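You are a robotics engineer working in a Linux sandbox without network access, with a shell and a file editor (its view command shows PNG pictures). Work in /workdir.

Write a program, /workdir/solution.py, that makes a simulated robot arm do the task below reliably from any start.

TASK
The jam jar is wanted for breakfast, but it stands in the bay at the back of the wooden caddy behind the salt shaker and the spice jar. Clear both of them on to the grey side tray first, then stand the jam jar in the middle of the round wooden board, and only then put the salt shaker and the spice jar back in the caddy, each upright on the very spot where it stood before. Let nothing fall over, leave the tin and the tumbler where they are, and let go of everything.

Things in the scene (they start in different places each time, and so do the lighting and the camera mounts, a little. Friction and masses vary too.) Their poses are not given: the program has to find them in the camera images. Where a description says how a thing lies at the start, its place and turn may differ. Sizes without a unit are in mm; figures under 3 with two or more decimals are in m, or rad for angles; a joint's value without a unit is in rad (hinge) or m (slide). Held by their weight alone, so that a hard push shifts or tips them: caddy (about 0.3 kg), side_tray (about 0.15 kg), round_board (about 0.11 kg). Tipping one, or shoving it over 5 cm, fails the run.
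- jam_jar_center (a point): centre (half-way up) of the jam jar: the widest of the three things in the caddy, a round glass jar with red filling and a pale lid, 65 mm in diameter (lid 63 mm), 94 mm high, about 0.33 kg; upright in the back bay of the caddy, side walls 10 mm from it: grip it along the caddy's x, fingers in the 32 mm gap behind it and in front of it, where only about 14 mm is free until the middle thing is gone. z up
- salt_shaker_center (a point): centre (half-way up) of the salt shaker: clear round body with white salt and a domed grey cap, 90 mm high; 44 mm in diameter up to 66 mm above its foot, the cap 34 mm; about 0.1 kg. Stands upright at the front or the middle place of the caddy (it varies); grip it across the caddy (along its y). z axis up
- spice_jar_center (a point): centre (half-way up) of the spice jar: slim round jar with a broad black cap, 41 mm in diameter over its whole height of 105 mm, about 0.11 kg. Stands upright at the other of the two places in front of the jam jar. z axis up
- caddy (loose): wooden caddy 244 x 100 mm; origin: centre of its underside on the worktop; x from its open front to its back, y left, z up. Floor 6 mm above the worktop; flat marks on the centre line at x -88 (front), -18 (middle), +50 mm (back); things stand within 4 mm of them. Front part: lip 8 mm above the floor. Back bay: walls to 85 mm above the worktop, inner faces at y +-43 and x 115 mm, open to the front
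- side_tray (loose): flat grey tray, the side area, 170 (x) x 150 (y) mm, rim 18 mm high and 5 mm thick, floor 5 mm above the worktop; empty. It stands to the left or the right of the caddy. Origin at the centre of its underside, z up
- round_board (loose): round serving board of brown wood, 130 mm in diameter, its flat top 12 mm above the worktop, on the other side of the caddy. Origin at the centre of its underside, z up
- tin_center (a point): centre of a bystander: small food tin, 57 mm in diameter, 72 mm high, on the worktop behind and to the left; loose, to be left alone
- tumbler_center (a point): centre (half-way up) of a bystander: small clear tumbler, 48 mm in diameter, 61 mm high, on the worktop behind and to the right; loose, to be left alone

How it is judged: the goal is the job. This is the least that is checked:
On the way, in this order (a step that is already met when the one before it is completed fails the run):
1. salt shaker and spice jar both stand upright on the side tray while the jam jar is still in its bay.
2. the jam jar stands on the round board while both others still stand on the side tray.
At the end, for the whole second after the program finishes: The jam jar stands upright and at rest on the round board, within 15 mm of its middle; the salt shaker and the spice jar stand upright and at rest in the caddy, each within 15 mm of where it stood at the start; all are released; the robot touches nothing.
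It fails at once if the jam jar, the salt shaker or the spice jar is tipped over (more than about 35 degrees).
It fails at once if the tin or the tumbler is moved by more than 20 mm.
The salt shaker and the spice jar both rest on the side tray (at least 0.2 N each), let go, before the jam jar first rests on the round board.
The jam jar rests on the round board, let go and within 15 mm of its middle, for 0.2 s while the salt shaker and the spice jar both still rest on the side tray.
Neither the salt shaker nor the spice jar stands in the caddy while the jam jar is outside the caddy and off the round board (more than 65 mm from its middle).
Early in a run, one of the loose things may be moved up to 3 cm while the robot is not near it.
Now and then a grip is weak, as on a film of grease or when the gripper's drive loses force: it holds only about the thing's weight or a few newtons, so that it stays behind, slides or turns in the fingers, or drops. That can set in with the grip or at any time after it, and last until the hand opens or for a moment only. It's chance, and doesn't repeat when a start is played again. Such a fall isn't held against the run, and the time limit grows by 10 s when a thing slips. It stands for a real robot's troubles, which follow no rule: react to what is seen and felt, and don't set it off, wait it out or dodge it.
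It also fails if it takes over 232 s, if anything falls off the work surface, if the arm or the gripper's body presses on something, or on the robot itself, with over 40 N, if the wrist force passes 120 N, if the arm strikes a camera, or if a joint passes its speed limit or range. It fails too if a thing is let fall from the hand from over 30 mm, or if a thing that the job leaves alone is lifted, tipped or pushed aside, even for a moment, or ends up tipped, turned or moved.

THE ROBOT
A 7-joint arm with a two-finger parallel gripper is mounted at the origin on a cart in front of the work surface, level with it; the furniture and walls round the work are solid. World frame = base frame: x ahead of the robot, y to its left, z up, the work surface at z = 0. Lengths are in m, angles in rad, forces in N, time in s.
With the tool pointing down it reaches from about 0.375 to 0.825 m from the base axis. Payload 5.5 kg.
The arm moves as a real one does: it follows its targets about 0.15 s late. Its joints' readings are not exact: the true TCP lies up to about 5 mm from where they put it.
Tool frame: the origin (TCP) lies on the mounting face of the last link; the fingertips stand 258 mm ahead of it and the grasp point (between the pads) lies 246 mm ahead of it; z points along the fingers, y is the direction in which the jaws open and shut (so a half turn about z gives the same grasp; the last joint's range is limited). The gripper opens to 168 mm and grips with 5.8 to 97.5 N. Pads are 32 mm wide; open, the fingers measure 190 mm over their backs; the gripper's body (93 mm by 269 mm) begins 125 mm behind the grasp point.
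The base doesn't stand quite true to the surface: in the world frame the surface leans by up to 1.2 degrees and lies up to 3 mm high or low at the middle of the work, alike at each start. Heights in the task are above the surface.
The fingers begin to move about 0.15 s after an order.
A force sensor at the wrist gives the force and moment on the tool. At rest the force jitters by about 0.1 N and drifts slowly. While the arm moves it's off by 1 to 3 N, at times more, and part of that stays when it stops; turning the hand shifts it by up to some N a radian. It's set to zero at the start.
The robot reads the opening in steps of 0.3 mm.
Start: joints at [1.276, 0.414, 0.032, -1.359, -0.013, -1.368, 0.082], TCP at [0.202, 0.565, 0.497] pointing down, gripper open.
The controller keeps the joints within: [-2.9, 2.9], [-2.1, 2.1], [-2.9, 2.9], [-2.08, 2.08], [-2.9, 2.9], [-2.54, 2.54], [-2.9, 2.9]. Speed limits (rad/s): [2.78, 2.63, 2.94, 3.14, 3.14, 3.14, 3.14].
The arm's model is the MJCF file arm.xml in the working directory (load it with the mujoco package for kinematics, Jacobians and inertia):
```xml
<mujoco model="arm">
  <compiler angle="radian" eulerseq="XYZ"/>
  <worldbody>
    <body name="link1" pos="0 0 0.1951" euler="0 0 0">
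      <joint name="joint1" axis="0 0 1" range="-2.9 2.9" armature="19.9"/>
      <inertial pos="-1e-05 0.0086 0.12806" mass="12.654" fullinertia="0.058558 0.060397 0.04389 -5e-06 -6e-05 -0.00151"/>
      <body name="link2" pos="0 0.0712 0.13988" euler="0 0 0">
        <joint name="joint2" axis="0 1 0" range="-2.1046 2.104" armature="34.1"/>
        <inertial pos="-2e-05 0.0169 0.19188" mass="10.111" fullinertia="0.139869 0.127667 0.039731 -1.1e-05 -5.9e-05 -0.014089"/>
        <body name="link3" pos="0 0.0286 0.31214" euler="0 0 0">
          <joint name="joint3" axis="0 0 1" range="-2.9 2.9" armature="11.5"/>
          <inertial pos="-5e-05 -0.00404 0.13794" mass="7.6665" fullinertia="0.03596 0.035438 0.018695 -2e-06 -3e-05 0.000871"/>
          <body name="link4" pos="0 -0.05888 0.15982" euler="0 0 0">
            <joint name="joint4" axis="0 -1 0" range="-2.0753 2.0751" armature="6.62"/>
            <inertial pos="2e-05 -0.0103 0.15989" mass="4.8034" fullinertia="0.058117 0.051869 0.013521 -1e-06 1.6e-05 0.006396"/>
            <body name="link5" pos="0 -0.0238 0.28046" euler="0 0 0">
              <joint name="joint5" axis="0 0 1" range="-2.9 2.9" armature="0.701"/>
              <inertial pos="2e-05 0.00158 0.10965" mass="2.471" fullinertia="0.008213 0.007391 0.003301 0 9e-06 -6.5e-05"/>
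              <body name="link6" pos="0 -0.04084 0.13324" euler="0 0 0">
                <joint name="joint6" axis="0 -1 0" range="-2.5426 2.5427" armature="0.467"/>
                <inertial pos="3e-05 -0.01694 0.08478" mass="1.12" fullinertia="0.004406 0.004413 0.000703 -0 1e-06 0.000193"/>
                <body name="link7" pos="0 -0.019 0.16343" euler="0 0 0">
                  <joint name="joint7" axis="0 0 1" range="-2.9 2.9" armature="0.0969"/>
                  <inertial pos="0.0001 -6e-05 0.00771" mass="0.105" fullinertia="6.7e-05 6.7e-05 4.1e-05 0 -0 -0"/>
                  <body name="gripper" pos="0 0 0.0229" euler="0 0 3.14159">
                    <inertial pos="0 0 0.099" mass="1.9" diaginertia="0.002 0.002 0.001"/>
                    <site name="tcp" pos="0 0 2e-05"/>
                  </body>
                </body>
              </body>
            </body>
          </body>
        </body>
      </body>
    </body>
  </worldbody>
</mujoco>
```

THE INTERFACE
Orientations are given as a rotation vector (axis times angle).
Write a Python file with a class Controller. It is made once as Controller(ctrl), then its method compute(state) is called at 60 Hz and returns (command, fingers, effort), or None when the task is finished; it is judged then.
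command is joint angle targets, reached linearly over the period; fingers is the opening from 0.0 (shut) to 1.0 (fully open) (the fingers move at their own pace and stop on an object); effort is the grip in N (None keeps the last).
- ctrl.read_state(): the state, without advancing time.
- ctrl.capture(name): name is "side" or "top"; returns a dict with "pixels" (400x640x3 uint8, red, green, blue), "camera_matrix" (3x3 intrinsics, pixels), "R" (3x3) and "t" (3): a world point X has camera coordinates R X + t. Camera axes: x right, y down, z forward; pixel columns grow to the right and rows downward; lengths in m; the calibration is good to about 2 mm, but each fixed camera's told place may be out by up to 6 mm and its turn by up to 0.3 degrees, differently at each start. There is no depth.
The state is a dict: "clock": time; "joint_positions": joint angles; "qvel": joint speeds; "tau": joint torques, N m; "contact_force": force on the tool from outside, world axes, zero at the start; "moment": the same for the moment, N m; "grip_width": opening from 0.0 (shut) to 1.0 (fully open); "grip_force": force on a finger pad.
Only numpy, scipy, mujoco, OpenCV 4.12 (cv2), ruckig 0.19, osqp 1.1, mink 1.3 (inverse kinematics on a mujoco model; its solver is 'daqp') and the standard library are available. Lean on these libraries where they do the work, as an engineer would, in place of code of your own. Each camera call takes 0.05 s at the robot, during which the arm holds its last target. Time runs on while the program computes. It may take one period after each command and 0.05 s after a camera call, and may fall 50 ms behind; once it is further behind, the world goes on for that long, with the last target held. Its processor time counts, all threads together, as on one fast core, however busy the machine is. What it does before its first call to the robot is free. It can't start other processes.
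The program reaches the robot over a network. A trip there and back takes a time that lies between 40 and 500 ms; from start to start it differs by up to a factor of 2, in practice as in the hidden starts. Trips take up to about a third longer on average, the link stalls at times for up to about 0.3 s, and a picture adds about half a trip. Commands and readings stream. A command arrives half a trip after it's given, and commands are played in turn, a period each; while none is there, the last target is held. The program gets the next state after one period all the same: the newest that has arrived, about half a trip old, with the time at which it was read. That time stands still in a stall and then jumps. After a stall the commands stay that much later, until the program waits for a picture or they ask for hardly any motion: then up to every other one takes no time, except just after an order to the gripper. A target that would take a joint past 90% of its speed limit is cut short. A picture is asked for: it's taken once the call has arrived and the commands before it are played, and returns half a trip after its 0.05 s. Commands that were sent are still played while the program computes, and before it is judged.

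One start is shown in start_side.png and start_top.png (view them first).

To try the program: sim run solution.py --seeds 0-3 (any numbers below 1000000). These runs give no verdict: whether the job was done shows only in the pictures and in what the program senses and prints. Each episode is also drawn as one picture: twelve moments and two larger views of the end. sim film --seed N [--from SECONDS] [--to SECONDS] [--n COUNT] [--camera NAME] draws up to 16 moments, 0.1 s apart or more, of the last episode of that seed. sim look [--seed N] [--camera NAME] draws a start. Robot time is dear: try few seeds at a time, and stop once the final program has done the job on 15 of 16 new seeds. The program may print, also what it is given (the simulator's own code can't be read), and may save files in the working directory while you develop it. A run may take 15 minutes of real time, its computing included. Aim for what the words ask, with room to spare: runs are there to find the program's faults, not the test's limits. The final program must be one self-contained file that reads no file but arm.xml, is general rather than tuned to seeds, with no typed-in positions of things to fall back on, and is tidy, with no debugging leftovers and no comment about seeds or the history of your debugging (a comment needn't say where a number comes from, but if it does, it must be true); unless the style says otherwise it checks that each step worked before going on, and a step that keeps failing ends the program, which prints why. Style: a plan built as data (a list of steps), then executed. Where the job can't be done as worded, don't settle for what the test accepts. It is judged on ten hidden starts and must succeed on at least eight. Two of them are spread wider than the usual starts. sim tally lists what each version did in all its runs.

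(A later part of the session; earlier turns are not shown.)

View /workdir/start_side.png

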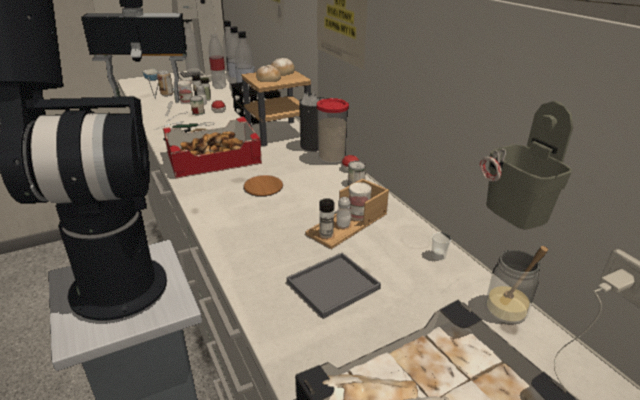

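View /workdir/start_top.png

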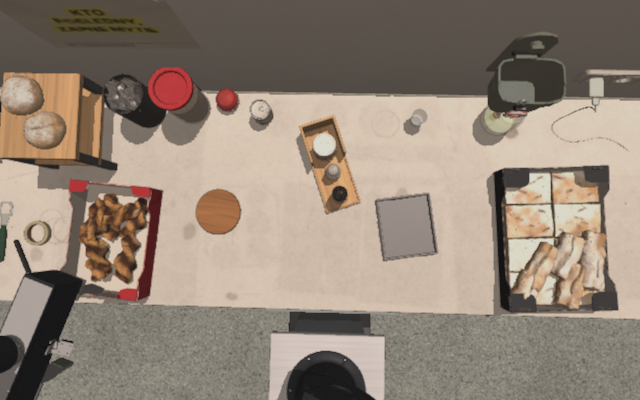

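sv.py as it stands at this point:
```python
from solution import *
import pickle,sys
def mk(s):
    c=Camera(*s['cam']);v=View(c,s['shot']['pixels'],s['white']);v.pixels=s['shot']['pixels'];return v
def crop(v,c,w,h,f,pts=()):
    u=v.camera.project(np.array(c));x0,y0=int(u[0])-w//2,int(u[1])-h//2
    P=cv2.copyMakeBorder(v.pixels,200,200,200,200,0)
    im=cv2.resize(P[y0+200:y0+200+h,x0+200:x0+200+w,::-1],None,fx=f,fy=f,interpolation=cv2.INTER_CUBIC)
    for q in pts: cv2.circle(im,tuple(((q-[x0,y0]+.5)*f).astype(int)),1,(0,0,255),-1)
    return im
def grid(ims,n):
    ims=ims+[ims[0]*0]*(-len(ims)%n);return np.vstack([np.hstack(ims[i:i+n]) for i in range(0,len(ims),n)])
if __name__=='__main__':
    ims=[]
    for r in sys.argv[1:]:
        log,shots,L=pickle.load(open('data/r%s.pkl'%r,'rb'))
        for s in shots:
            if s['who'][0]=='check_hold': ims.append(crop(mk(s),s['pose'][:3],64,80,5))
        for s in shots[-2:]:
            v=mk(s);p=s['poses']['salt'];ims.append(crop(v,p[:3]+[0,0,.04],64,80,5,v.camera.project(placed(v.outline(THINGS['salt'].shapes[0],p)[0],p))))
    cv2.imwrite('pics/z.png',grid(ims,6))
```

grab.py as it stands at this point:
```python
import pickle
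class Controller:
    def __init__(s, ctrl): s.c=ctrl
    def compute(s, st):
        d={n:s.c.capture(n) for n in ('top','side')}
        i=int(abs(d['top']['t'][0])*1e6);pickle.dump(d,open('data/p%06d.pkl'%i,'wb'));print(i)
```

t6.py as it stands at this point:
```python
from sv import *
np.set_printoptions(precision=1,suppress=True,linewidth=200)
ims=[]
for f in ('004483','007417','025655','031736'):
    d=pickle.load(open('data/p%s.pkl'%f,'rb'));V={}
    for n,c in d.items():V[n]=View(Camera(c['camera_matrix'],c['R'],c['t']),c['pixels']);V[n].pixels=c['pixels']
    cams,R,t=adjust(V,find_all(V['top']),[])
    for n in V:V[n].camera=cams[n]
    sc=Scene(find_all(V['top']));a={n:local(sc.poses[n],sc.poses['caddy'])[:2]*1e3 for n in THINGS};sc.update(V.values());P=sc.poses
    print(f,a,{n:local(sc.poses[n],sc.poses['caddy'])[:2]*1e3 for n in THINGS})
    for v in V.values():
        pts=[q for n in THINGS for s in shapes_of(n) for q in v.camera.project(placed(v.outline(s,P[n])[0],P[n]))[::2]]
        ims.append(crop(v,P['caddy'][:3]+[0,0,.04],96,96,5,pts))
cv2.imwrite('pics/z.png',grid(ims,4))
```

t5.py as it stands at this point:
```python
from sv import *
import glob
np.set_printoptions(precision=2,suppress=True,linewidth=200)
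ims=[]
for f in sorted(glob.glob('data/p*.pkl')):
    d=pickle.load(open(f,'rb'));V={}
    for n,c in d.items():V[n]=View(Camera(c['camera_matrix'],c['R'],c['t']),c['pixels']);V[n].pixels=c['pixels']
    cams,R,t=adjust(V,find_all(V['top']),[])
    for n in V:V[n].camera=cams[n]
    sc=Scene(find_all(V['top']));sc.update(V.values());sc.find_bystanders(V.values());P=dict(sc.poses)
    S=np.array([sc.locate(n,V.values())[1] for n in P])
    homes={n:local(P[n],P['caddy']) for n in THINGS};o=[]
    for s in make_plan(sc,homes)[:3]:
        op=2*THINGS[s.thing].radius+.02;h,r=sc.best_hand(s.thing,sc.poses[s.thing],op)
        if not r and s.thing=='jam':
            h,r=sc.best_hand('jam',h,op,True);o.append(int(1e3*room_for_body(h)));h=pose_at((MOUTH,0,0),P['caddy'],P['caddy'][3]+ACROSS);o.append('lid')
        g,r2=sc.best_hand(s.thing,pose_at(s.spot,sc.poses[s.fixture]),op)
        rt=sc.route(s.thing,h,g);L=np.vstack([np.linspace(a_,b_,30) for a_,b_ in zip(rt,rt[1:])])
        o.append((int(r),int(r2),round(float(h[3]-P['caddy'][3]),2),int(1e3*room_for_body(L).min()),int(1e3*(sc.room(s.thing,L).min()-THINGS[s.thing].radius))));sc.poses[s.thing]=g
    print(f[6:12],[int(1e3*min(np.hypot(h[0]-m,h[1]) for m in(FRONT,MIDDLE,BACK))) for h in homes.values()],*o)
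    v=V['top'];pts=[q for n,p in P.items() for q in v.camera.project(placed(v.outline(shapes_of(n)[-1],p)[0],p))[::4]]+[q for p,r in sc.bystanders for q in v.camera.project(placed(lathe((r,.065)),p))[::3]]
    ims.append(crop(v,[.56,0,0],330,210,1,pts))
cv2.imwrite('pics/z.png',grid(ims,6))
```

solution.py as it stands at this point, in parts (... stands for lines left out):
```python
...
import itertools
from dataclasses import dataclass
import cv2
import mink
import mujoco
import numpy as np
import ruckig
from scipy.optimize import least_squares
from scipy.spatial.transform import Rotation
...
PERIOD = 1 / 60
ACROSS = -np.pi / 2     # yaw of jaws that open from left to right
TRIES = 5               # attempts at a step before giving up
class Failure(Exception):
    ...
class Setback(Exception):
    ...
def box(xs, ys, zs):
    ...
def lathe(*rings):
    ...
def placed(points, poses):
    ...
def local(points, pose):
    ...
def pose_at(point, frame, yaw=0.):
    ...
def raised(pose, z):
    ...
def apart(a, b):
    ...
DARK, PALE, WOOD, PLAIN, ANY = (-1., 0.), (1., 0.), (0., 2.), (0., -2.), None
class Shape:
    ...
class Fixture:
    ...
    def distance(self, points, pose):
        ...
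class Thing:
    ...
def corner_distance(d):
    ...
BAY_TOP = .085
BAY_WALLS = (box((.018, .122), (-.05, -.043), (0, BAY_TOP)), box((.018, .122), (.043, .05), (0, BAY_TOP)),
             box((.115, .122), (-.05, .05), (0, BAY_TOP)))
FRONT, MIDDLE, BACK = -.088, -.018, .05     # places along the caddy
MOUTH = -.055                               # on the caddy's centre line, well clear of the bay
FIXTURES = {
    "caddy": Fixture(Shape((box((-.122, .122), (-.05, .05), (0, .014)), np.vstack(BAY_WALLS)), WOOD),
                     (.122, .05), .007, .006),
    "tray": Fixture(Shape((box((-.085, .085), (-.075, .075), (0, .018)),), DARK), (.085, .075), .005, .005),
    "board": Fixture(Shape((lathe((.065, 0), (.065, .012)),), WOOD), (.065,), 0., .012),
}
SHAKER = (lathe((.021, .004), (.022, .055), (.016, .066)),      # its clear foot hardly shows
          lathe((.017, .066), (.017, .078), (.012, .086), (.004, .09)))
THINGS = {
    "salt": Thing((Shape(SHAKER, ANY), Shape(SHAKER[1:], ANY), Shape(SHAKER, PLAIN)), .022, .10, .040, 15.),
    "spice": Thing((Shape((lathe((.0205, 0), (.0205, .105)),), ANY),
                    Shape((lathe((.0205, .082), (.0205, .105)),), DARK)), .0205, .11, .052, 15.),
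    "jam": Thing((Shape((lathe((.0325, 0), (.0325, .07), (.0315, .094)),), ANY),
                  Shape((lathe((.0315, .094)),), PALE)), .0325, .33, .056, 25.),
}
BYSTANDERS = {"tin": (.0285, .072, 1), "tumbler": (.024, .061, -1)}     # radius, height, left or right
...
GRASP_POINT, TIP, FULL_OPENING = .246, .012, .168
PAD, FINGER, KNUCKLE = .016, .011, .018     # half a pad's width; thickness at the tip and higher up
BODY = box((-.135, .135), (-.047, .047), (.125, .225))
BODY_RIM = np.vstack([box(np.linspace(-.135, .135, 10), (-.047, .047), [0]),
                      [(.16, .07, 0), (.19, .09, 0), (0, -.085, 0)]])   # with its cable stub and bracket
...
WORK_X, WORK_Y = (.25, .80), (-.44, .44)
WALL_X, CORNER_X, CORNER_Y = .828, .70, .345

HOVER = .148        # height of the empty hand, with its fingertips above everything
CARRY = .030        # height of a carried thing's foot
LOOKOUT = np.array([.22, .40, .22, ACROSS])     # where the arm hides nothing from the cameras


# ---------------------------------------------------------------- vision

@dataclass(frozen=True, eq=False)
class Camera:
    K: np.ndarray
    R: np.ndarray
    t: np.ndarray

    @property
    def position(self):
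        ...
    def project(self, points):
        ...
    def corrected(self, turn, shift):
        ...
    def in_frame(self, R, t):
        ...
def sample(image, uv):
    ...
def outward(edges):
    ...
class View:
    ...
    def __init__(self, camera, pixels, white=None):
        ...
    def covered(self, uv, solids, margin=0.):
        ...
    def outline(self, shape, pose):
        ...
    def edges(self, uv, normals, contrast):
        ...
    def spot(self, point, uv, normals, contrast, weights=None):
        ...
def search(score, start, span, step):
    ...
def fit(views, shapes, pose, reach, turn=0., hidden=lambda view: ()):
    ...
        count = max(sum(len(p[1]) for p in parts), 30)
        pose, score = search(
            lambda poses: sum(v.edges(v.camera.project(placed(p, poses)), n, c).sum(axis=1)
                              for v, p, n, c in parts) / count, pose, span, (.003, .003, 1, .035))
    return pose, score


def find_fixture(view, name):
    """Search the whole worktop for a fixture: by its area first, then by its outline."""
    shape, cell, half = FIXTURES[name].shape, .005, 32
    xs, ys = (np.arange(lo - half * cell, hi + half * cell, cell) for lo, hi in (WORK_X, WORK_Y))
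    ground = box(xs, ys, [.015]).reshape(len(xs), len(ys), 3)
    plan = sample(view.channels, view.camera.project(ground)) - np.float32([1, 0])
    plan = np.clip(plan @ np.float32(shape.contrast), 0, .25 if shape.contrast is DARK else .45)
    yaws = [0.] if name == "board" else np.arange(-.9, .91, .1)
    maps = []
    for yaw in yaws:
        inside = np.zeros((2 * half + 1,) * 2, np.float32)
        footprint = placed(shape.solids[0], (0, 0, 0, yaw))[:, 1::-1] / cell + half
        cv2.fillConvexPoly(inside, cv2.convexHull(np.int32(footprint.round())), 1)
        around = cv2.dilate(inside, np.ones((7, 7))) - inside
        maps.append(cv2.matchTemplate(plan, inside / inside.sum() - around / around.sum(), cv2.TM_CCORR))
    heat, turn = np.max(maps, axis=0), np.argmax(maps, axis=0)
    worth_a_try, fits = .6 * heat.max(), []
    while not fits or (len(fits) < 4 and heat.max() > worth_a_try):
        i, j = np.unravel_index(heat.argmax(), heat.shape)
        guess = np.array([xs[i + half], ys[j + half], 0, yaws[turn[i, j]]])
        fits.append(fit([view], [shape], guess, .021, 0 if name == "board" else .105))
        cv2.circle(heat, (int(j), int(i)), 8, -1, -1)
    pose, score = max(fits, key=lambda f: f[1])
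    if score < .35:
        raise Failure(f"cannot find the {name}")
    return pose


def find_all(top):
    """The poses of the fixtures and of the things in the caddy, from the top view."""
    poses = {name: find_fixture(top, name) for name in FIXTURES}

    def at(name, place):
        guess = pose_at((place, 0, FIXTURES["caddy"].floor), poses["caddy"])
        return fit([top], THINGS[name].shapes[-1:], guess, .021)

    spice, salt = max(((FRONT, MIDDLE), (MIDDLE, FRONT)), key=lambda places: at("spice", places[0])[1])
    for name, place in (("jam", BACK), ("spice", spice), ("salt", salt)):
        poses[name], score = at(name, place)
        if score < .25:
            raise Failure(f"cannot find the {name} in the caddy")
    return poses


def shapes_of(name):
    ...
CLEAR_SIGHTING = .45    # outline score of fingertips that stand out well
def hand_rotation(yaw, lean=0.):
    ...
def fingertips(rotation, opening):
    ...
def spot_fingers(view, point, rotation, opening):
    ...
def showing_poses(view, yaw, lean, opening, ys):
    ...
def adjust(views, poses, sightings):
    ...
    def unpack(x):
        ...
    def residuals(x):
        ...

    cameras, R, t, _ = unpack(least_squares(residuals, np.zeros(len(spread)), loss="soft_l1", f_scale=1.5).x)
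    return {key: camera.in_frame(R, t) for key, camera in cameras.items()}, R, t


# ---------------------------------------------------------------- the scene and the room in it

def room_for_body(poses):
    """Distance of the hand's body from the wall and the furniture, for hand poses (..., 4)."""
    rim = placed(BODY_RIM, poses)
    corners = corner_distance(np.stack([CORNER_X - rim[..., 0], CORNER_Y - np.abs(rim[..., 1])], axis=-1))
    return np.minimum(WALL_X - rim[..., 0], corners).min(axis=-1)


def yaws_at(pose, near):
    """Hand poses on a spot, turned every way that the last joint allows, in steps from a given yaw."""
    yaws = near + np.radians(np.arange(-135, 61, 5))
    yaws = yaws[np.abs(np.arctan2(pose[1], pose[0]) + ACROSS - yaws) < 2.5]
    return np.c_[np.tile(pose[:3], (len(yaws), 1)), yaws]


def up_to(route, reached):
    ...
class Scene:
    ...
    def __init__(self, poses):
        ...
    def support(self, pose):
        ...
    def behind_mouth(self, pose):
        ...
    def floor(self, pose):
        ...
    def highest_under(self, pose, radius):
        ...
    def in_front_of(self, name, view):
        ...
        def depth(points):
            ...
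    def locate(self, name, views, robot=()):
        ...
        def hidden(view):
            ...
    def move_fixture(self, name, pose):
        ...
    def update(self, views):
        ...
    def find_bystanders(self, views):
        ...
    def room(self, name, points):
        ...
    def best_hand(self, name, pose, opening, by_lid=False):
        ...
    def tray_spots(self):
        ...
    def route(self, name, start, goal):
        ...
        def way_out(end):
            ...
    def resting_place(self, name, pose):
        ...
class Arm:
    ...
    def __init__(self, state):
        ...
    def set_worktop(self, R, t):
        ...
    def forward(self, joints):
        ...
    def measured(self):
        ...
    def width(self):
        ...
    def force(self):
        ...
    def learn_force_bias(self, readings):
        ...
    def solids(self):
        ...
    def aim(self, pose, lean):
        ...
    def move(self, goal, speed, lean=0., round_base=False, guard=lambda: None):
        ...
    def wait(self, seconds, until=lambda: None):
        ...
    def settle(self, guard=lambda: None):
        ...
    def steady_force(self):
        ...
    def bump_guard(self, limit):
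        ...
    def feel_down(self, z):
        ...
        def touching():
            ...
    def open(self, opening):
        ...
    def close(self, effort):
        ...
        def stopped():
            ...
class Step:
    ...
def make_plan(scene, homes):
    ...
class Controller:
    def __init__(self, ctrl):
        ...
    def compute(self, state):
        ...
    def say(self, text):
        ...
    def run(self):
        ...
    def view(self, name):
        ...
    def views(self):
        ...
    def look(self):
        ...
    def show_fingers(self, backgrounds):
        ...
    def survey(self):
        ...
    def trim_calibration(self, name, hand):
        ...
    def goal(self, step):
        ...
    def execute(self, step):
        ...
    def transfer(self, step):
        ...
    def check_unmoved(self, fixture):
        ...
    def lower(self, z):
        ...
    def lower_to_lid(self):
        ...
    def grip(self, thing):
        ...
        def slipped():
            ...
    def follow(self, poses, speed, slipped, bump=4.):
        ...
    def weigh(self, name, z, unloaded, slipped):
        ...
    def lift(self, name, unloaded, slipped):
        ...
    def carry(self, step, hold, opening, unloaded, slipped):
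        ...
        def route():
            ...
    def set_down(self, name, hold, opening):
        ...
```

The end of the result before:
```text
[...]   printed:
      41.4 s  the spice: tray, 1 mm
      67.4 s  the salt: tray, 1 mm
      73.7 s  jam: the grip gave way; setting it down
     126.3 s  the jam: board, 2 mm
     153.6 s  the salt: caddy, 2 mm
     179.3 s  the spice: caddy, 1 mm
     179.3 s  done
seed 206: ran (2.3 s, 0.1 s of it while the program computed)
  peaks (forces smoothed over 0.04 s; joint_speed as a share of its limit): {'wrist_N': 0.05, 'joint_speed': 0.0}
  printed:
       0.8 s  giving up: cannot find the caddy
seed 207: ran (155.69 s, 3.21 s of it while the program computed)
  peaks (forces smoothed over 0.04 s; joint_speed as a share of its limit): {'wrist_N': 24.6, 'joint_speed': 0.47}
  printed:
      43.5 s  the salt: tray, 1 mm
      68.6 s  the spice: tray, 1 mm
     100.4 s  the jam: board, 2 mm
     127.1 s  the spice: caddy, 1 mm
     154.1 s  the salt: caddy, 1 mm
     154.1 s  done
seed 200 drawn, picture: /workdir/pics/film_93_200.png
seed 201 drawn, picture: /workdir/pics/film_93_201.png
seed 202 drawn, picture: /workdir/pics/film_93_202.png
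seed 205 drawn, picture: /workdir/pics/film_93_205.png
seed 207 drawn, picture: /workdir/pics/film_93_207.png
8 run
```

```bash
cd /workdir; for s in 203 204 206; do sim run grab.py --seeds $s | sed -n 4p; done | xargs > ids.txt; cat ids.txt; cat > t8.py <<'E'
from sv import *
ims=[]
for i in open('ids.txt').read().split():
    d=pickle.load(open('data/p%06d.pkl'%int(i),'rb'))
    ims+=[d['top']['pixels'][...,::-1],d['side']['pixels'][...,::-1]]
    c=d['top'];v=View(Camera(c['camera_matrix'],c['R'],c['t']),c['pixels']);print(v.white,v.camera.position)
    for n in FIXTURES:
        try: print(n,find_fixture(v,n))
        except Failure as e: print(e)
cv2.imwrite('pics/z.png',cv2.resize(grid(ims,2),None,fx=1.4,fy=1.4))
E
python t8.py
```

View /workdir/pics/z.png

```text
3441 2028 11464
[198.96075 177.16507 155.3222 ] [0.44265075 0.00901882 1.38467111]
caddy [0.589      0.077      0.         0.37277778]
cannot find the tray
board [ 0.66533333 -0.17633333  0.          0.        ]
[208.43692 195.3665  180.86871] [ 0.44384042 -0.01139626  1.37871147]
caddy [0.55133333 0.085      0.         0.07277778]
cannot find the tray
board [ 0.592 -0.223  0.     0.   ]
[199.01807 179.10562 158.54468] [0.45883609 0.00764237 1.39938867]
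cannot find the caddy
tray [ 0.54833333 -0.27033333  0.          0.2       ]
board [0.658      0.21866667 0.         0.        ]
```

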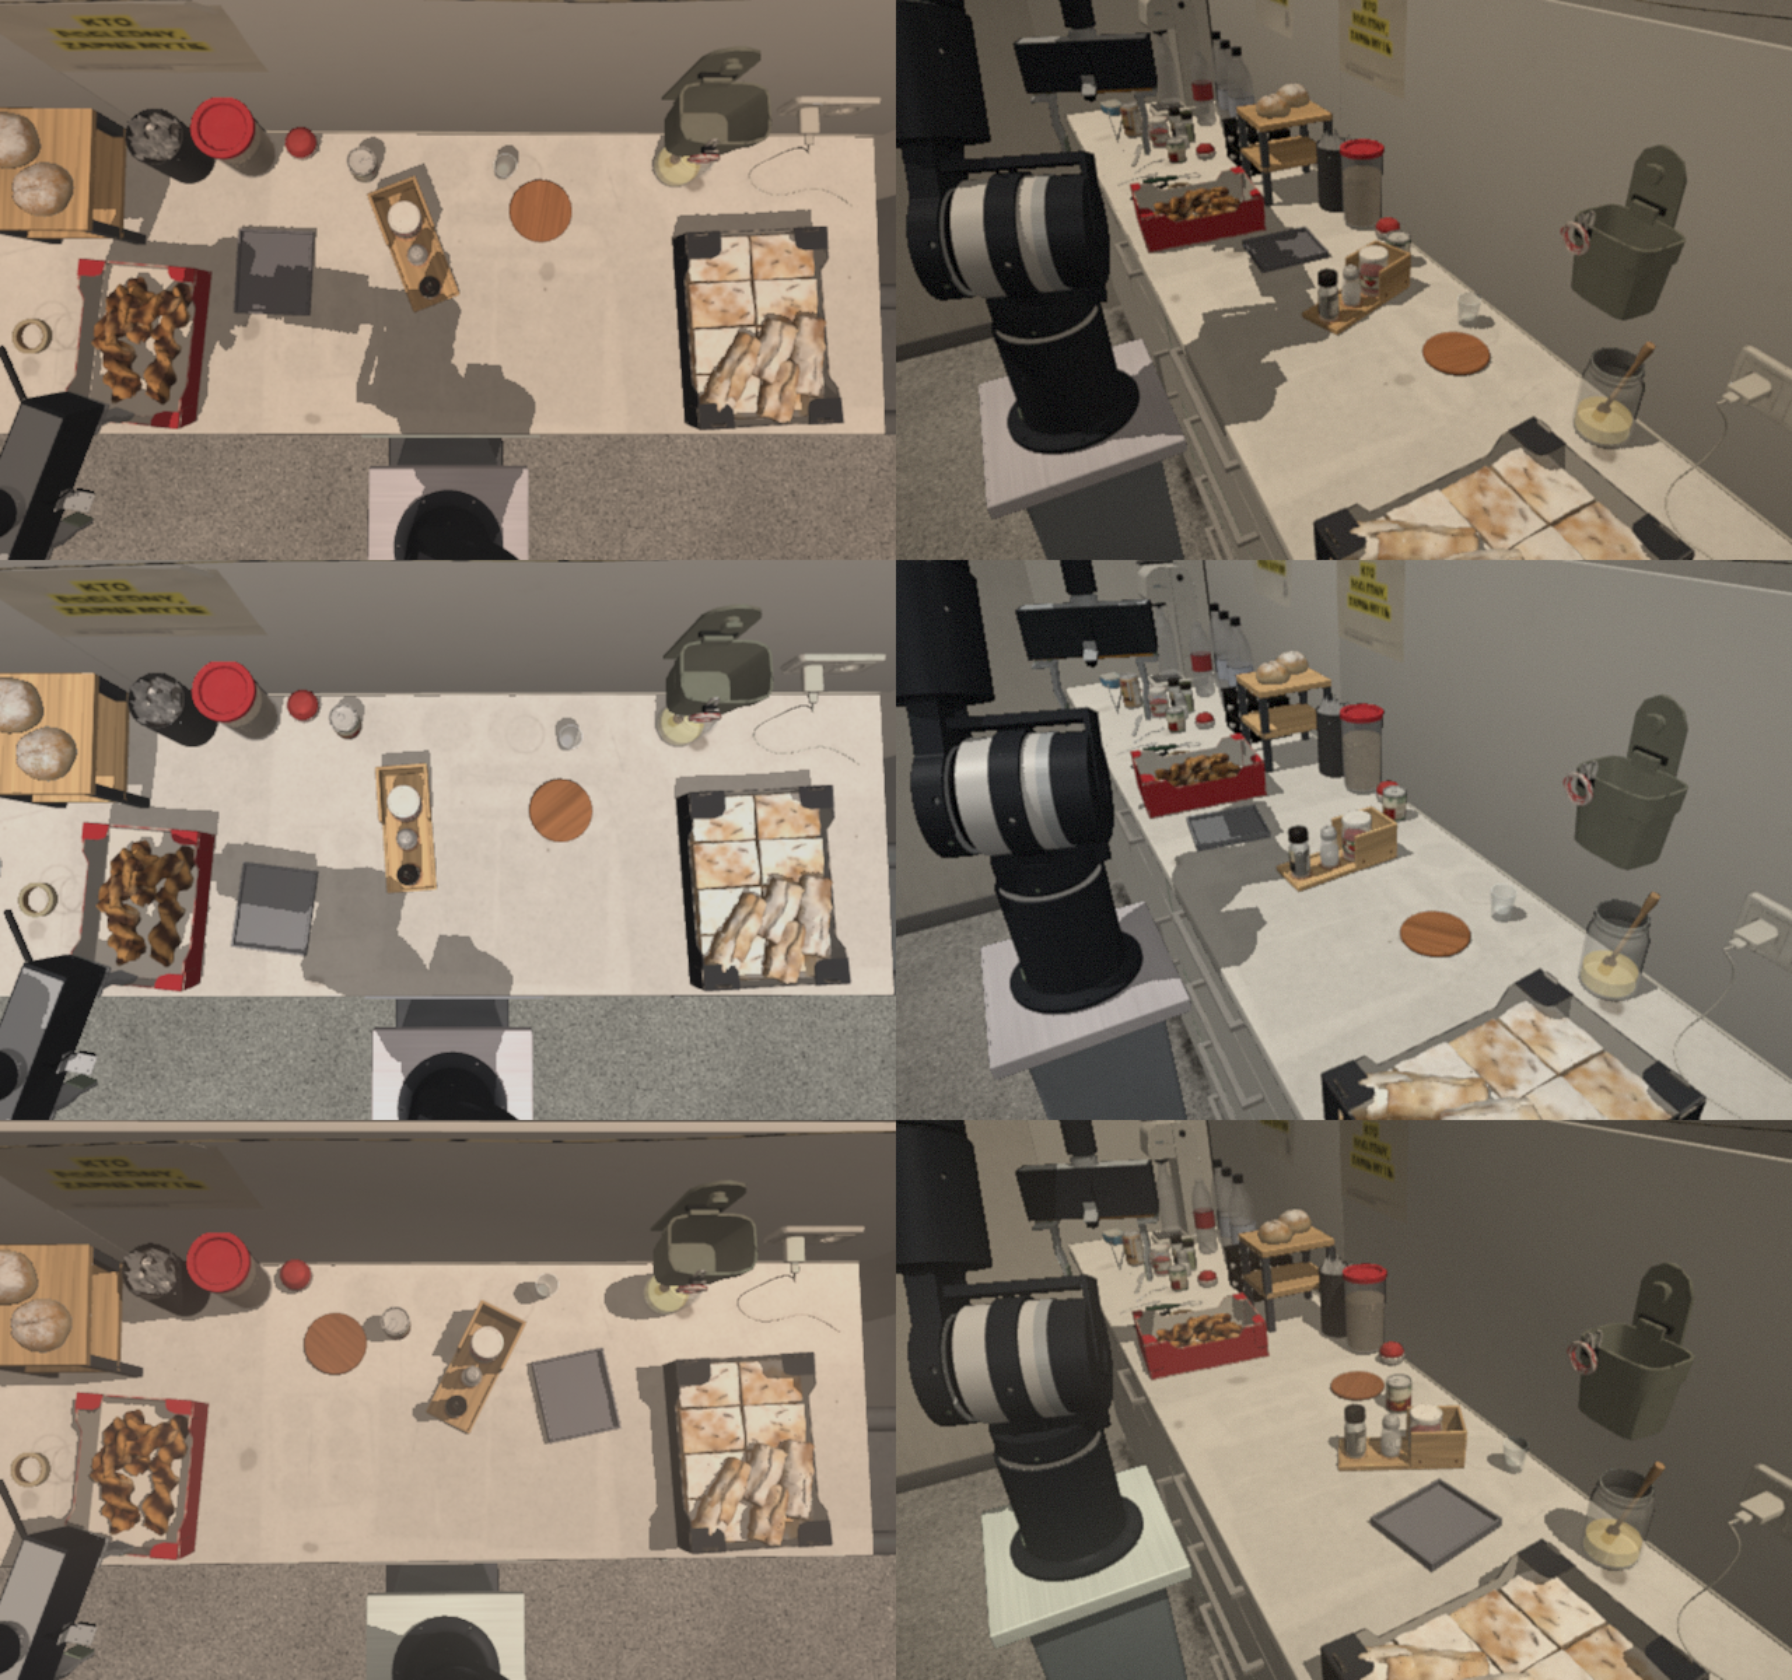

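```bash
cd /workdir; python - <<'E'
s=open('solution.py').read()
i=s.index("def find_fixture");j=s.index("def find_all")
s=s[:i]+'''def slopes(plan):
    """The gradient of a plan view, as two channels."""
    plan = cv2.GaussianBlur(plan, (0, 0), 1.)
    return cv2.merge([cv2.Sobel(plan, cv2.CV_32F, *order, scale=1 / 8) for order in ((1, 0), (0, 1))])


def find_fixture(view, name):
    """Search the whole worktop for a fixture: correlate its footprint's edges, then fit the best few places."""
    shape, cell, half = FIXTURES[name].shape, .005, 32
    xs, ys = (np.arange(lo - half * cell, hi + half * cell, cell) for lo, hi in (WORK_X, WORK_Y))
    ground = box(xs, ys, [.015]).reshape(len(xs), len(ys), 3)
    edges = slopes(sample(view.channels, view.camera.project(ground)) @ np.float32(shape.contrast))
    edges /= np.linalg.norm(edges, axis=2, keepdims=True) + .03
    yaws = [0.] if name == "board" else np.arange(-1, 1.01, .08)
    maps = []
    for yaw in yaws:
        footprint = np.zeros((2 * half + 1,) * 2, np.float32)
        corners = placed(shape.solids[0], (0, 0, 0, yaw))[:, 1::-1] / cell + half
        cv2.fillConvexPoly(footprint, cv2.convexHull(np.int32(corners.round())), 1)
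        maps.append(cv2.matchTemplate(edges, slopes(footprint), cv2.TM_CCORR))
    heat, turn = np.max(maps, axis=0), np.argmax(maps, axis=0)
    fits = []
    for _ in range(5):
        i, j = np.unravel_index(heat.argmax(), heat.shape)
        guess = np.array([xs[i + half], ys[j + half], 0, yaws[turn[i, j]]])
        fits.append(fit([view], [shape], guess, .021, 0 if name == "board" else .105))
        cv2.circle(heat, (int(j), int(i)), 5, 0, -1)
    pose, score = max(fits, key=lambda f: f[1])
    if score < .35:
        raise Failure(f"cannot find the {name}")
    return pose


'''+s[j:]
open('solution.py','w').write(s)
E
sim run grab.py --seeds 300-379 | grep -v -e peaks -e printed | paste - - | awk '{print $2 $NF}' | xargs
cat > t9.py <<'E'
import solution as so
from sv import *
import glob,time
np.set_printoptions(precision=2,suppress=True,linewidth=200)
F=so.fit;rec=[]
def f2(*a,**k):
    r=F(*a,**k);rec.append(r);return r
so.fit=f2;rows=[];ims=[]
for f in sorted(glob.glob('data/p*.pkl'))+sorted(glob.glob('data/s*.pkl')):
    d=pickle.load(open(f,'rb'));V={}
    for n in('top','side'):
        c=d.get(n) or d[n+'0'];V[n]=View(Camera(c['camera_matrix'],c['R'],c['t']),c['pixels']);V[n].pixels=c['pixels']
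    rec.clear();t0=time.process_time()
    try:P=find_all(V['top'])
    except Failure as e: print(f,e);continue
    t0=time.process_time()-t0;r=[]
    for k,n in enumerate(FIXTURES):
        c=rec[5*k:5*k+5];ok=[apart(p,P[n])<.008 for p,s in c];r+=[ok.index(True),max(s for p,s in c),max([0]+[s for (p,s) in c if apart(p,P[n])>.02])]
    sp=sorted([rec[15][1],rec[16][1]]);top=[x[1] for x in rec[17:20]]
    cams,R,t=adjust(V,P,[])
    for n in V:V[n].camera=cams[n]
    sc=Scene(find_all(V['top']));sc.update(V.values());P=sc.poses;sc.find_bystanders(V.values())
    S=[sc.locate(n,V.values())[1] for n in P];h=[local(P[n],P['caddy']) for n in THINGS];off=[1e3*min(np.hypot(q[0]-m,q[1]) for m in(FRONT,MIDDLE,BACK)) for q in h]
    rows.append(r+[sp[1]-sp[0]]+top+S+off+[t0]);Q=dict(P);o=[]
    for s in make_plan(sc,dict(zip(THINGS,h)))[:3]:
        op=2*THINGS[s.thing].radius+.02;a,ok=sc.best_hand(s.thing,sc.poses[s.thing],op)
        if not ok and s.thing=='jam': ok=sc.best_hand('jam',a,op,True)[1];a=pose_at((MOUTH,0,0),P['caddy'],P['caddy'][3]+ACROSS)
        g,ok2=sc.best_hand(s.thing,pose_at(s.spot,sc.poses[s.fixture]),op)
        rt=sc.route(s.thing,a,g);L=np.vstack([np.linspace(a_,b_,30) for a_,b_ in zip(rt,rt[1:])])
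        m=(room_for_body(L).min(),sc.room(s.thing,L).min()-THINGS[s.thing].radius)
        if not(ok and ok2) or m[0]<.012 or m[1]<.006:o.append((s.thing,ok,ok2,np.array(m)*1e3))
        sc.poses[s.thing]=g
    sides=sorted(set(np.sign(p[1]) for p,_ in sc.bystanders))
    if max(off)>5.5 or o or len(sides)<2 or r[0]+r[3]+r[6]>0 or min(r[1]-r[2],r[4]-r[5],r[7]-r[8])<.15:
        print(f,np.array(r),np.array(off),o,len(sides));v=V['top']
        pts=[q for n,p in Q.items() for q in v.camera.project(placed(v.outline(shapes_of(n)[-1],p)[0],p))[::4]]+[q for p,r in sc.bystanders for q in v.camera.project(placed(lathe((r,.065)),p))[::3]]
        ims.append(crop(v,[.56,0,0],330,210,1,pts))
rows=np.array(rows);print(len(rows));print(rows.min(0));print(rows.max(0))
cv2.imwrite('pics/z.png',grid(ims,6))
E
python t9.py
```

View /workdir/pics/z.png

```text
300:19022 301:28082 302:9444 303:10222 304:2587 305:14381 306:20658 307:2321 308:11369 309:11125 310:13650 311:5107 312:8748 313:6645 314:6657 315:2146 316:6937 317:18477 318:16425 319:3816 320:13828 321:2171 322:2827 323:9214 324:24008 325:14629 326:35604 327:17462 328:1567 329:15378 330:3046 331:16446 332:98 333:9790 334:15206 335:712 336:7946 337:29763 338:27477 339:4983 340:5455 341:27380 342:11598 343:3091 344:14517 345:1185 346:999 347:32753 348:8239 349:9983 350:1679 351:1241 352:28426 353:10278 354:20166 355:31342 356:1313 357:481 358:23067 359:6891 360:33570 361:11341 362:27970 363:33024 364:22891 365:16887 366:10937 367:24823 368:12830 369:10970 370:32303 371:4183 372:37905 373:18115 374:5822 375:1642 376:10553 377:8015 378:2705 379:18944 runrun
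data/p000098.pkl [0.   0.61 0.37 0.   0.64 0.26 3.   0.56 0.54] [2.11 2.98 1.05] [('jam', np.True_, np.False_, array([-156.44,    1.09]))] 2
data/p000712.pkl [0.   0.62 0.38 0.   0.47 0.37 0.   0.63 0.23] [0.33 2.36 1.94] [] 2
data/p000999.pkl [0.   0.58 0.35 0.   0.68 0.29 0.   0.53 0.5 ] [3.07 2.13 0.67] [('jam', np.True_, np.False_, array([-155.77,  -16.57]))] 2
data/p001679.pkl [0.   0.65 0.4  0.   0.65 0.31 0.   0.67 0.24] [1.94 2.36 9.71] [] 2
data/p001748.pkl [0.   0.64 0.41 0.   0.66 0.3  3.   0.73 0.66] [2.53 1.7  3.83] [] 2
data/p002321.pkl [0.   0.61 0.39 0.   0.61 0.28 0.   0.56 0.21] [ 2.69  1.7  14.05] [] 2
data/p004041.pkl [0.   0.58 0.34 0.   0.65 0.29 4.   0.54 0.51] [2.4 5.1 1.2] [] 2
data/p004483.pkl [0.   0.62 0.39 0.   0.66 0.32 0.   0.59 0.27] [ 1.2   2.11 11.79] [] 2
data/p004983.pkl [0.   0.59 0.43 0.   0.63 0.29 0.   0.62 0.26] [2.23 1.34 8.43] [] 2
data/p006932.pkl [0.   0.62 0.31 0.   0.69 0.31 0.   0.62 0.26] [3.16 1.37 0.47] [('jam', np.True_, np.False_, array([-151.6,  -31.4]))] 2
data/p007417.pkl [0.   0.62 0.38 0.   0.66 0.29 0.   0.58 0.22] [ 4.35  2.03 17.16] [('jam', np.True_, np.False_, array([-156.11,   23.62]))] 2
data/p008015.pkl [0.   0.65 0.36 0.   0.71 0.29 0.   0.59 0.27] [2.85 2.36 1.67] [('jam', np.True_, np.False_, array([-156.44,   10.01]))] 2
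data/p008102.pkl [0.   0.58 0.43 0.   0.63 0.26 0.   0.55 0.22] [3.8  3.54 3.73] [('jam', np.True_, np.False_, array([-155.44,   10.15]))] 2
data/p008239.pkl [0.   0.63 0.39 0.   0.62 0.31 4.   0.56 0.56] [0.47 0.47 1.49] [] 2
data/p008748.pkl [0.   0.62 0.37 0.   0.68 0.31 0.   0.62 0.25] [ 3.33  1.2  18.19] [] 2
data/p009790.pkl [0.   0.58 0.35 0.   0.63 0.29 0.   0.56 0.55] [2.11 2.6  1.7 ] [] 2
data/p010937.pkl [0.   0.64 0.43 0.   0.67 0.26 0.   0.61 0.24] [ 2.54  2.03 21.81] [] 2
data/p011464.pkl [0.   0.55 0.34 0.   0.59 0.28 0.   0.54 0.17] [2.   0.75 1.  ] [('jam', np.True_, np.False_, array([-149.93,   10.05]))] 2
Traceback (most recent call last):
  File "/workdir/t9.py", line 22, in <module>
    sc=Scene(find_all(V['top']));sc.update(V.values());P=sc.poses;sc.find_bystanders(V.values())
                                 ~~~~~~~~~^^^^^^^^^^^^
  File "/workdir/solution.py", line 491, in update
    raise Failure(f"cannot see the {name} standing anywhere near where it was")
solution.Failure: cannot see the board standing anywhere near where it was
```

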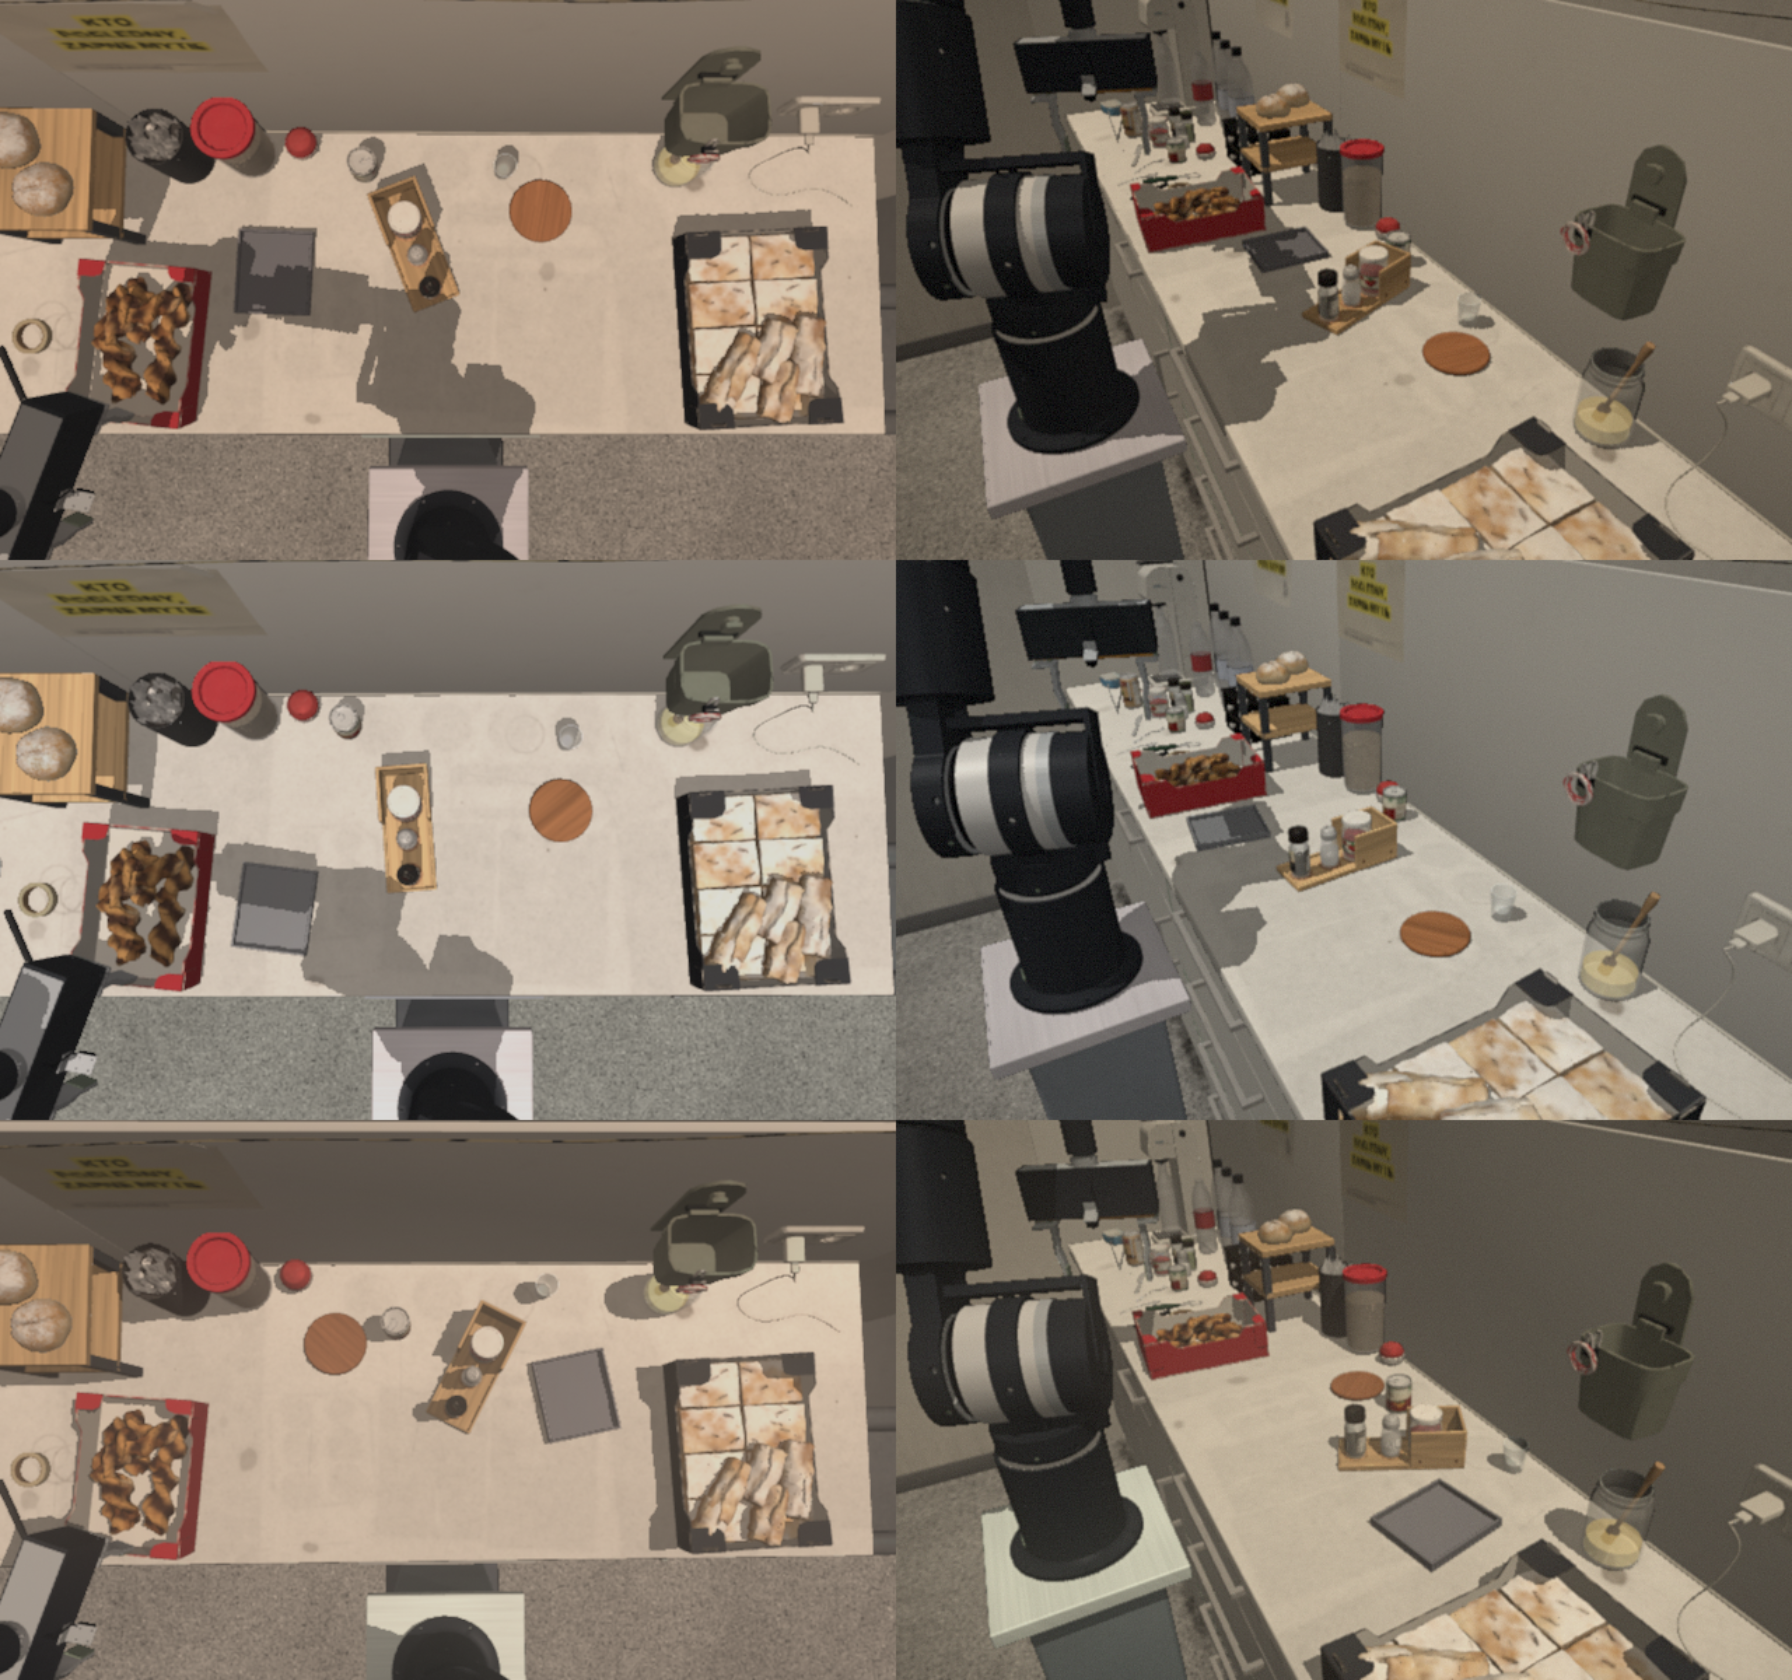

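```bash
cd /workdir; python - <<'E'
s=open('solution.py').read()
def rep(a,b):
    global s
    assert s.count(a)==1,a
    s=s.replace(a,b)
rep('''    fits = []
    for _ in range(5):''','''    heat[room_from_furniture(ground[half:-half, half:-half]) < .04] = 0
    fits = []
    for _ in range(5):''')
i=s.index("def room_for_body");j=s.index("def yaws_at")
s=s[:i]+s[j:]
rep('''

# ---------------------------------------------------------------- vision
''','''

def room_from_furniture(points):
    """Distance of points (..., 3) from the wall and the tall furniture."""
    x, y = points[..., 0], points[..., 1]
    return np.minimum(WALL_X - x, corner_distance(np.stack([CORNER_X - x, CORNER_Y - np.abs(y)], axis=-1)))


def room_for_body(hands):
    """The same for the hand's body, at hand poses (..., 4)."""
    return room_from_furniture(placed(BODY_RIM, hands)).min(axis=-1)


# ---------------------------------------------------------------- vision
''')
open('solution.py','w').write(s)
E
python t9.py && echo ok
```

```text
data/p000712.pkl [0.   0.62 0.38 0.   0.47 0.37 0.   0.63 0.23] [0.33 2.36 1.94] [] 2
data/p001679.pkl [0.   0.65 0.4  0.   0.65 0.31 0.   0.67 0.24] [1.94 2.36 9.71] [] 2
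data/p002321.pkl [0.   0.61 0.39 0.   0.61 0.28 0.   0.56 0.21] [ 2.69  1.7  14.05] [] 2
data/p004483.pkl [0.   0.62 0.39 0.   0.66 0.32 0.   0.59 0.27] [ 1.2   2.11 11.79] [] 2
data/p004983.pkl [0.   0.59 0.43 0.   0.63 0.29 0.   0.62 0.26] [2.23 1.34 8.43] [] 2
data/p007417.pkl [0.   0.62 0.38 0.   0.66 0.29 0.   0.58 0.22] [ 4.35  2.03 17.16] [] 2
data/p008748.pkl [0.   0.62 0.37 0.   0.68 0.31 0.   0.62 0.25] [ 3.33  1.2  18.19] [] 2
data/p010937.pkl [0.   0.64 0.43 0.   0.67 0.26 0.   0.61 0.24] [ 2.54  2.03 21.81] [] 2
data/p011899.pkl [0.   0.61 0.47 0.   0.64 0.28 0.   0.63 0.21] [4.73 2.1  1.95] [] 2
data/p014381.pkl [0.   0.66 0.42 0.   0.67 0.31 0.   0.66 0.26] [1.05 2.69 6.67] [('jam', np.True_, np.True_, array([39.15,  5.38]))] 2
data/p016425.pkl [0.   0.62 0.38 0.   0.65 0.35 0.   0.55 0.23] [ 1.89  2.98 19.89] [] 2
data/p020166.pkl [0.   0.6  0.36 0.   0.57 0.33 0.   0.6  0.19] [ 3.07  3.14 23.33] [] 2
data/p025655.pkl [0.   0.63 0.4  0.   0.64 0.36 0.   0.62 0.23] [0.94 0.75 7.85] [] 2
data/p031736.pkl [0.   0.63 0.36 0.   0.67 0.31 0.   0.62 0.23] [3.34 7.34 1.67] [] 2
data/p035604.pkl [0.   0.62 0.38 0.   0.7  0.37 0.   0.68 0.26] [2.35 3.73 5.93] [] 2
139
[0.   0.54 0.15 0.   0.47 0.23 0.   0.5  0.17 0.03 0.48 0.41 0.37 0.51 0.51 0.44 0.49 0.59 0.46 0.33 0.33 0.   0.35]
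[ 0.    0.67  0.47  0.    0.71  0.45  0.    0.7   0.33  0.46  0.78  0.7   0.6   0.66  0.73  0.65  0.71  0.76  0.61  4.73  7.34 23.33  0.62]
ok
```

View /workdir/pics/z.png

```bash
cd /workdir; cat > t10.py <<'E'
from sv import *
import glob
np.set_printoptions(precision=2,suppress=True,linewidth=200)
R=[]
for f in sorted(glob.glob('data/p*.pkl')):
    c=pickle.load(open(f,'rb'))['top'];v=View(Camera(c['camera_matrix'],c['R'],c['t']),c['pixels']);cad=find_fixture(v,'caddy');r=[]
    for m in(FRONT,MIDDLE):
        p,s=fit([v],THINGS['spice'].shapes[-1:],pose_at((m,0,.006),cad),.021)
        r+=[s,sample(v.channels,v.camera.project(placed(lathe((.005,.105),(.012,.105)),p)))[:,0].mean(),sample(v.channels,v.camera.project(placed(lathe((.005,.1),(.012,.1)),pose_at((m,0,0),cad))))[:,0].mean()]
    R.append([abs(r[0]-r[3]),r[0]>r[3],r[1]<r[4],min(r[1],r[4])/max(r[1],r[4]),min(r[2],r[5])/max(r[2],r[5])])
    if R[-1][0]<.12 or R[-1][3]>.55 or R[-1][1]!=R[-1][2]:print(f,np.array(r))
print(np.max(R,0))
E
python t10.py
```

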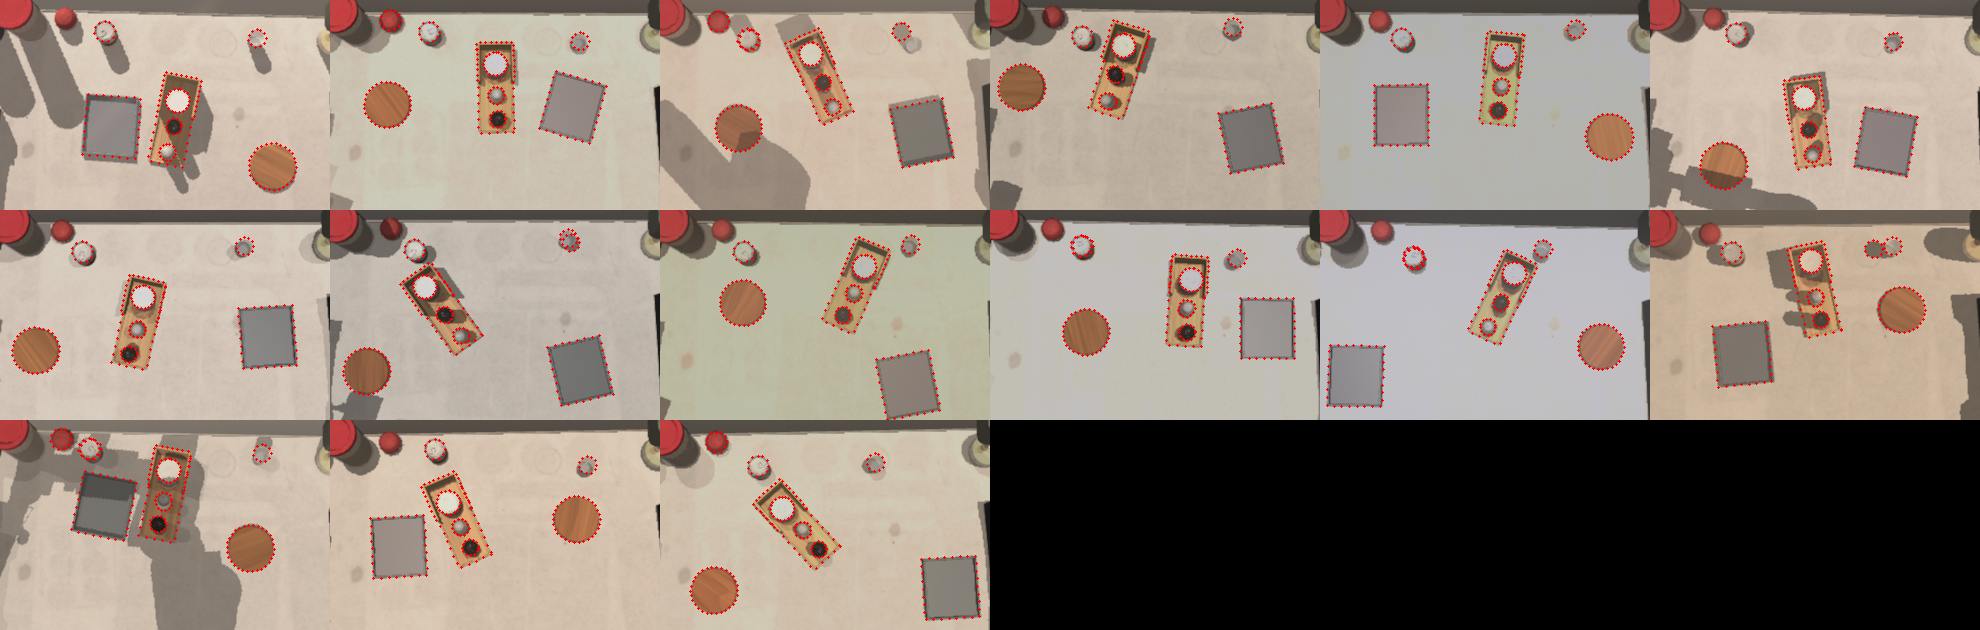

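```text
data/p000098.pkl [0.59 0.39 0.38 0.31 0.57 0.83]
data/p000712.pkl [0.29 0.5  0.88 0.54 0.28 0.27]
data/p002587.pkl [0.61 0.41 0.41 0.32 0.65 0.84]
data/p002705.pkl [0.24 0.63 0.87 0.58 0.37 0.37]
data/p005107.pkl [0.39 0.58 0.81 0.56 0.34 0.33]
data/p005455.pkl [0.54 0.42 0.42 0.42 0.82 0.82]
data/p006657.pkl [0.61 0.38 0.38 0.58 0.81 0.84]
data/p006844.pkl [0.6  0.33 0.32 0.39 0.52 0.83]
data/p006932.pkl [0.54 0.78 0.82 0.64 0.26 0.25]
data/p007417.pkl [0.4  0.51 0.82 0.64 0.33 0.33]
data/p009790.pkl [0.58 0.42 0.42 0.31 0.61 0.83]
data/p010553.pkl [0.41 0.57 0.81 0.5  0.41 0.4 ]
data/p011464.pkl [0.55 0.38 0.38 0.32 0.53 0.8 ]
data/p011899.pkl [0.58 0.42 0.42 0.46 0.82 0.84]
data/p013313.pkl [0.3  0.59 0.81 0.59 0.38 0.37]
data/p015004.pkl [0.52 0.8  0.82 0.63 0.26 0.25]
data/p015075.pkl [0.56 0.44 0.44 0.47 0.82 0.83]
data/p015378.pkl [0.53 0.41 0.41 0.27 0.59 0.81]
data/p016425.pkl [0.45 0.84 0.86 0.54 0.42 0.42]
data/p017372.pkl [0.52 0.44 0.45 0.28 0.8  0.79]
data/p019022.pkl [0.34 0.62 0.81 0.53 0.39 0.39]
data/p020166.pkl [0.57 0.38 0.38 0.35 0.55 0.83]
data/p020658.pkl [0.41 0.8  0.8  0.51 0.38 0.38]
data/p022984.pkl [0.62 0.33 0.32 0.29 0.55 0.81]
data/p023067.pkl [0.28 0.53 0.83 0.52 0.39 0.39]
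data/p023643.pkl [0.55 0.42 0.42 0.37 0.55 0.84]
data/p024823.pkl [0.27 0.59 0.58 0.5  0.35 0.35]
data/p027380.pkl [0.35 0.6  0.83 0.46 0.42 0.42]
data/p027970.pkl [0.44 0.43 0.74 0.55 0.24 0.24]
data/p028426.pkl [0.55 0.39 0.39 0.33 0.61 0.84]
data/p029763.pkl [0.46 0.83 0.85 0.49 0.38 0.38]
data/p032303.pkl [0.62 0.36 0.36 0.46 0.52 0.82]
data/p037905.pkl [0.65 0.25 0.25 0.56 0.8  0.81]
data/p045543.pkl [0.62 0.36 0.36 0.42 0.54 0.84]
[0.46 1.   1.   0.75 0.6 ]
```

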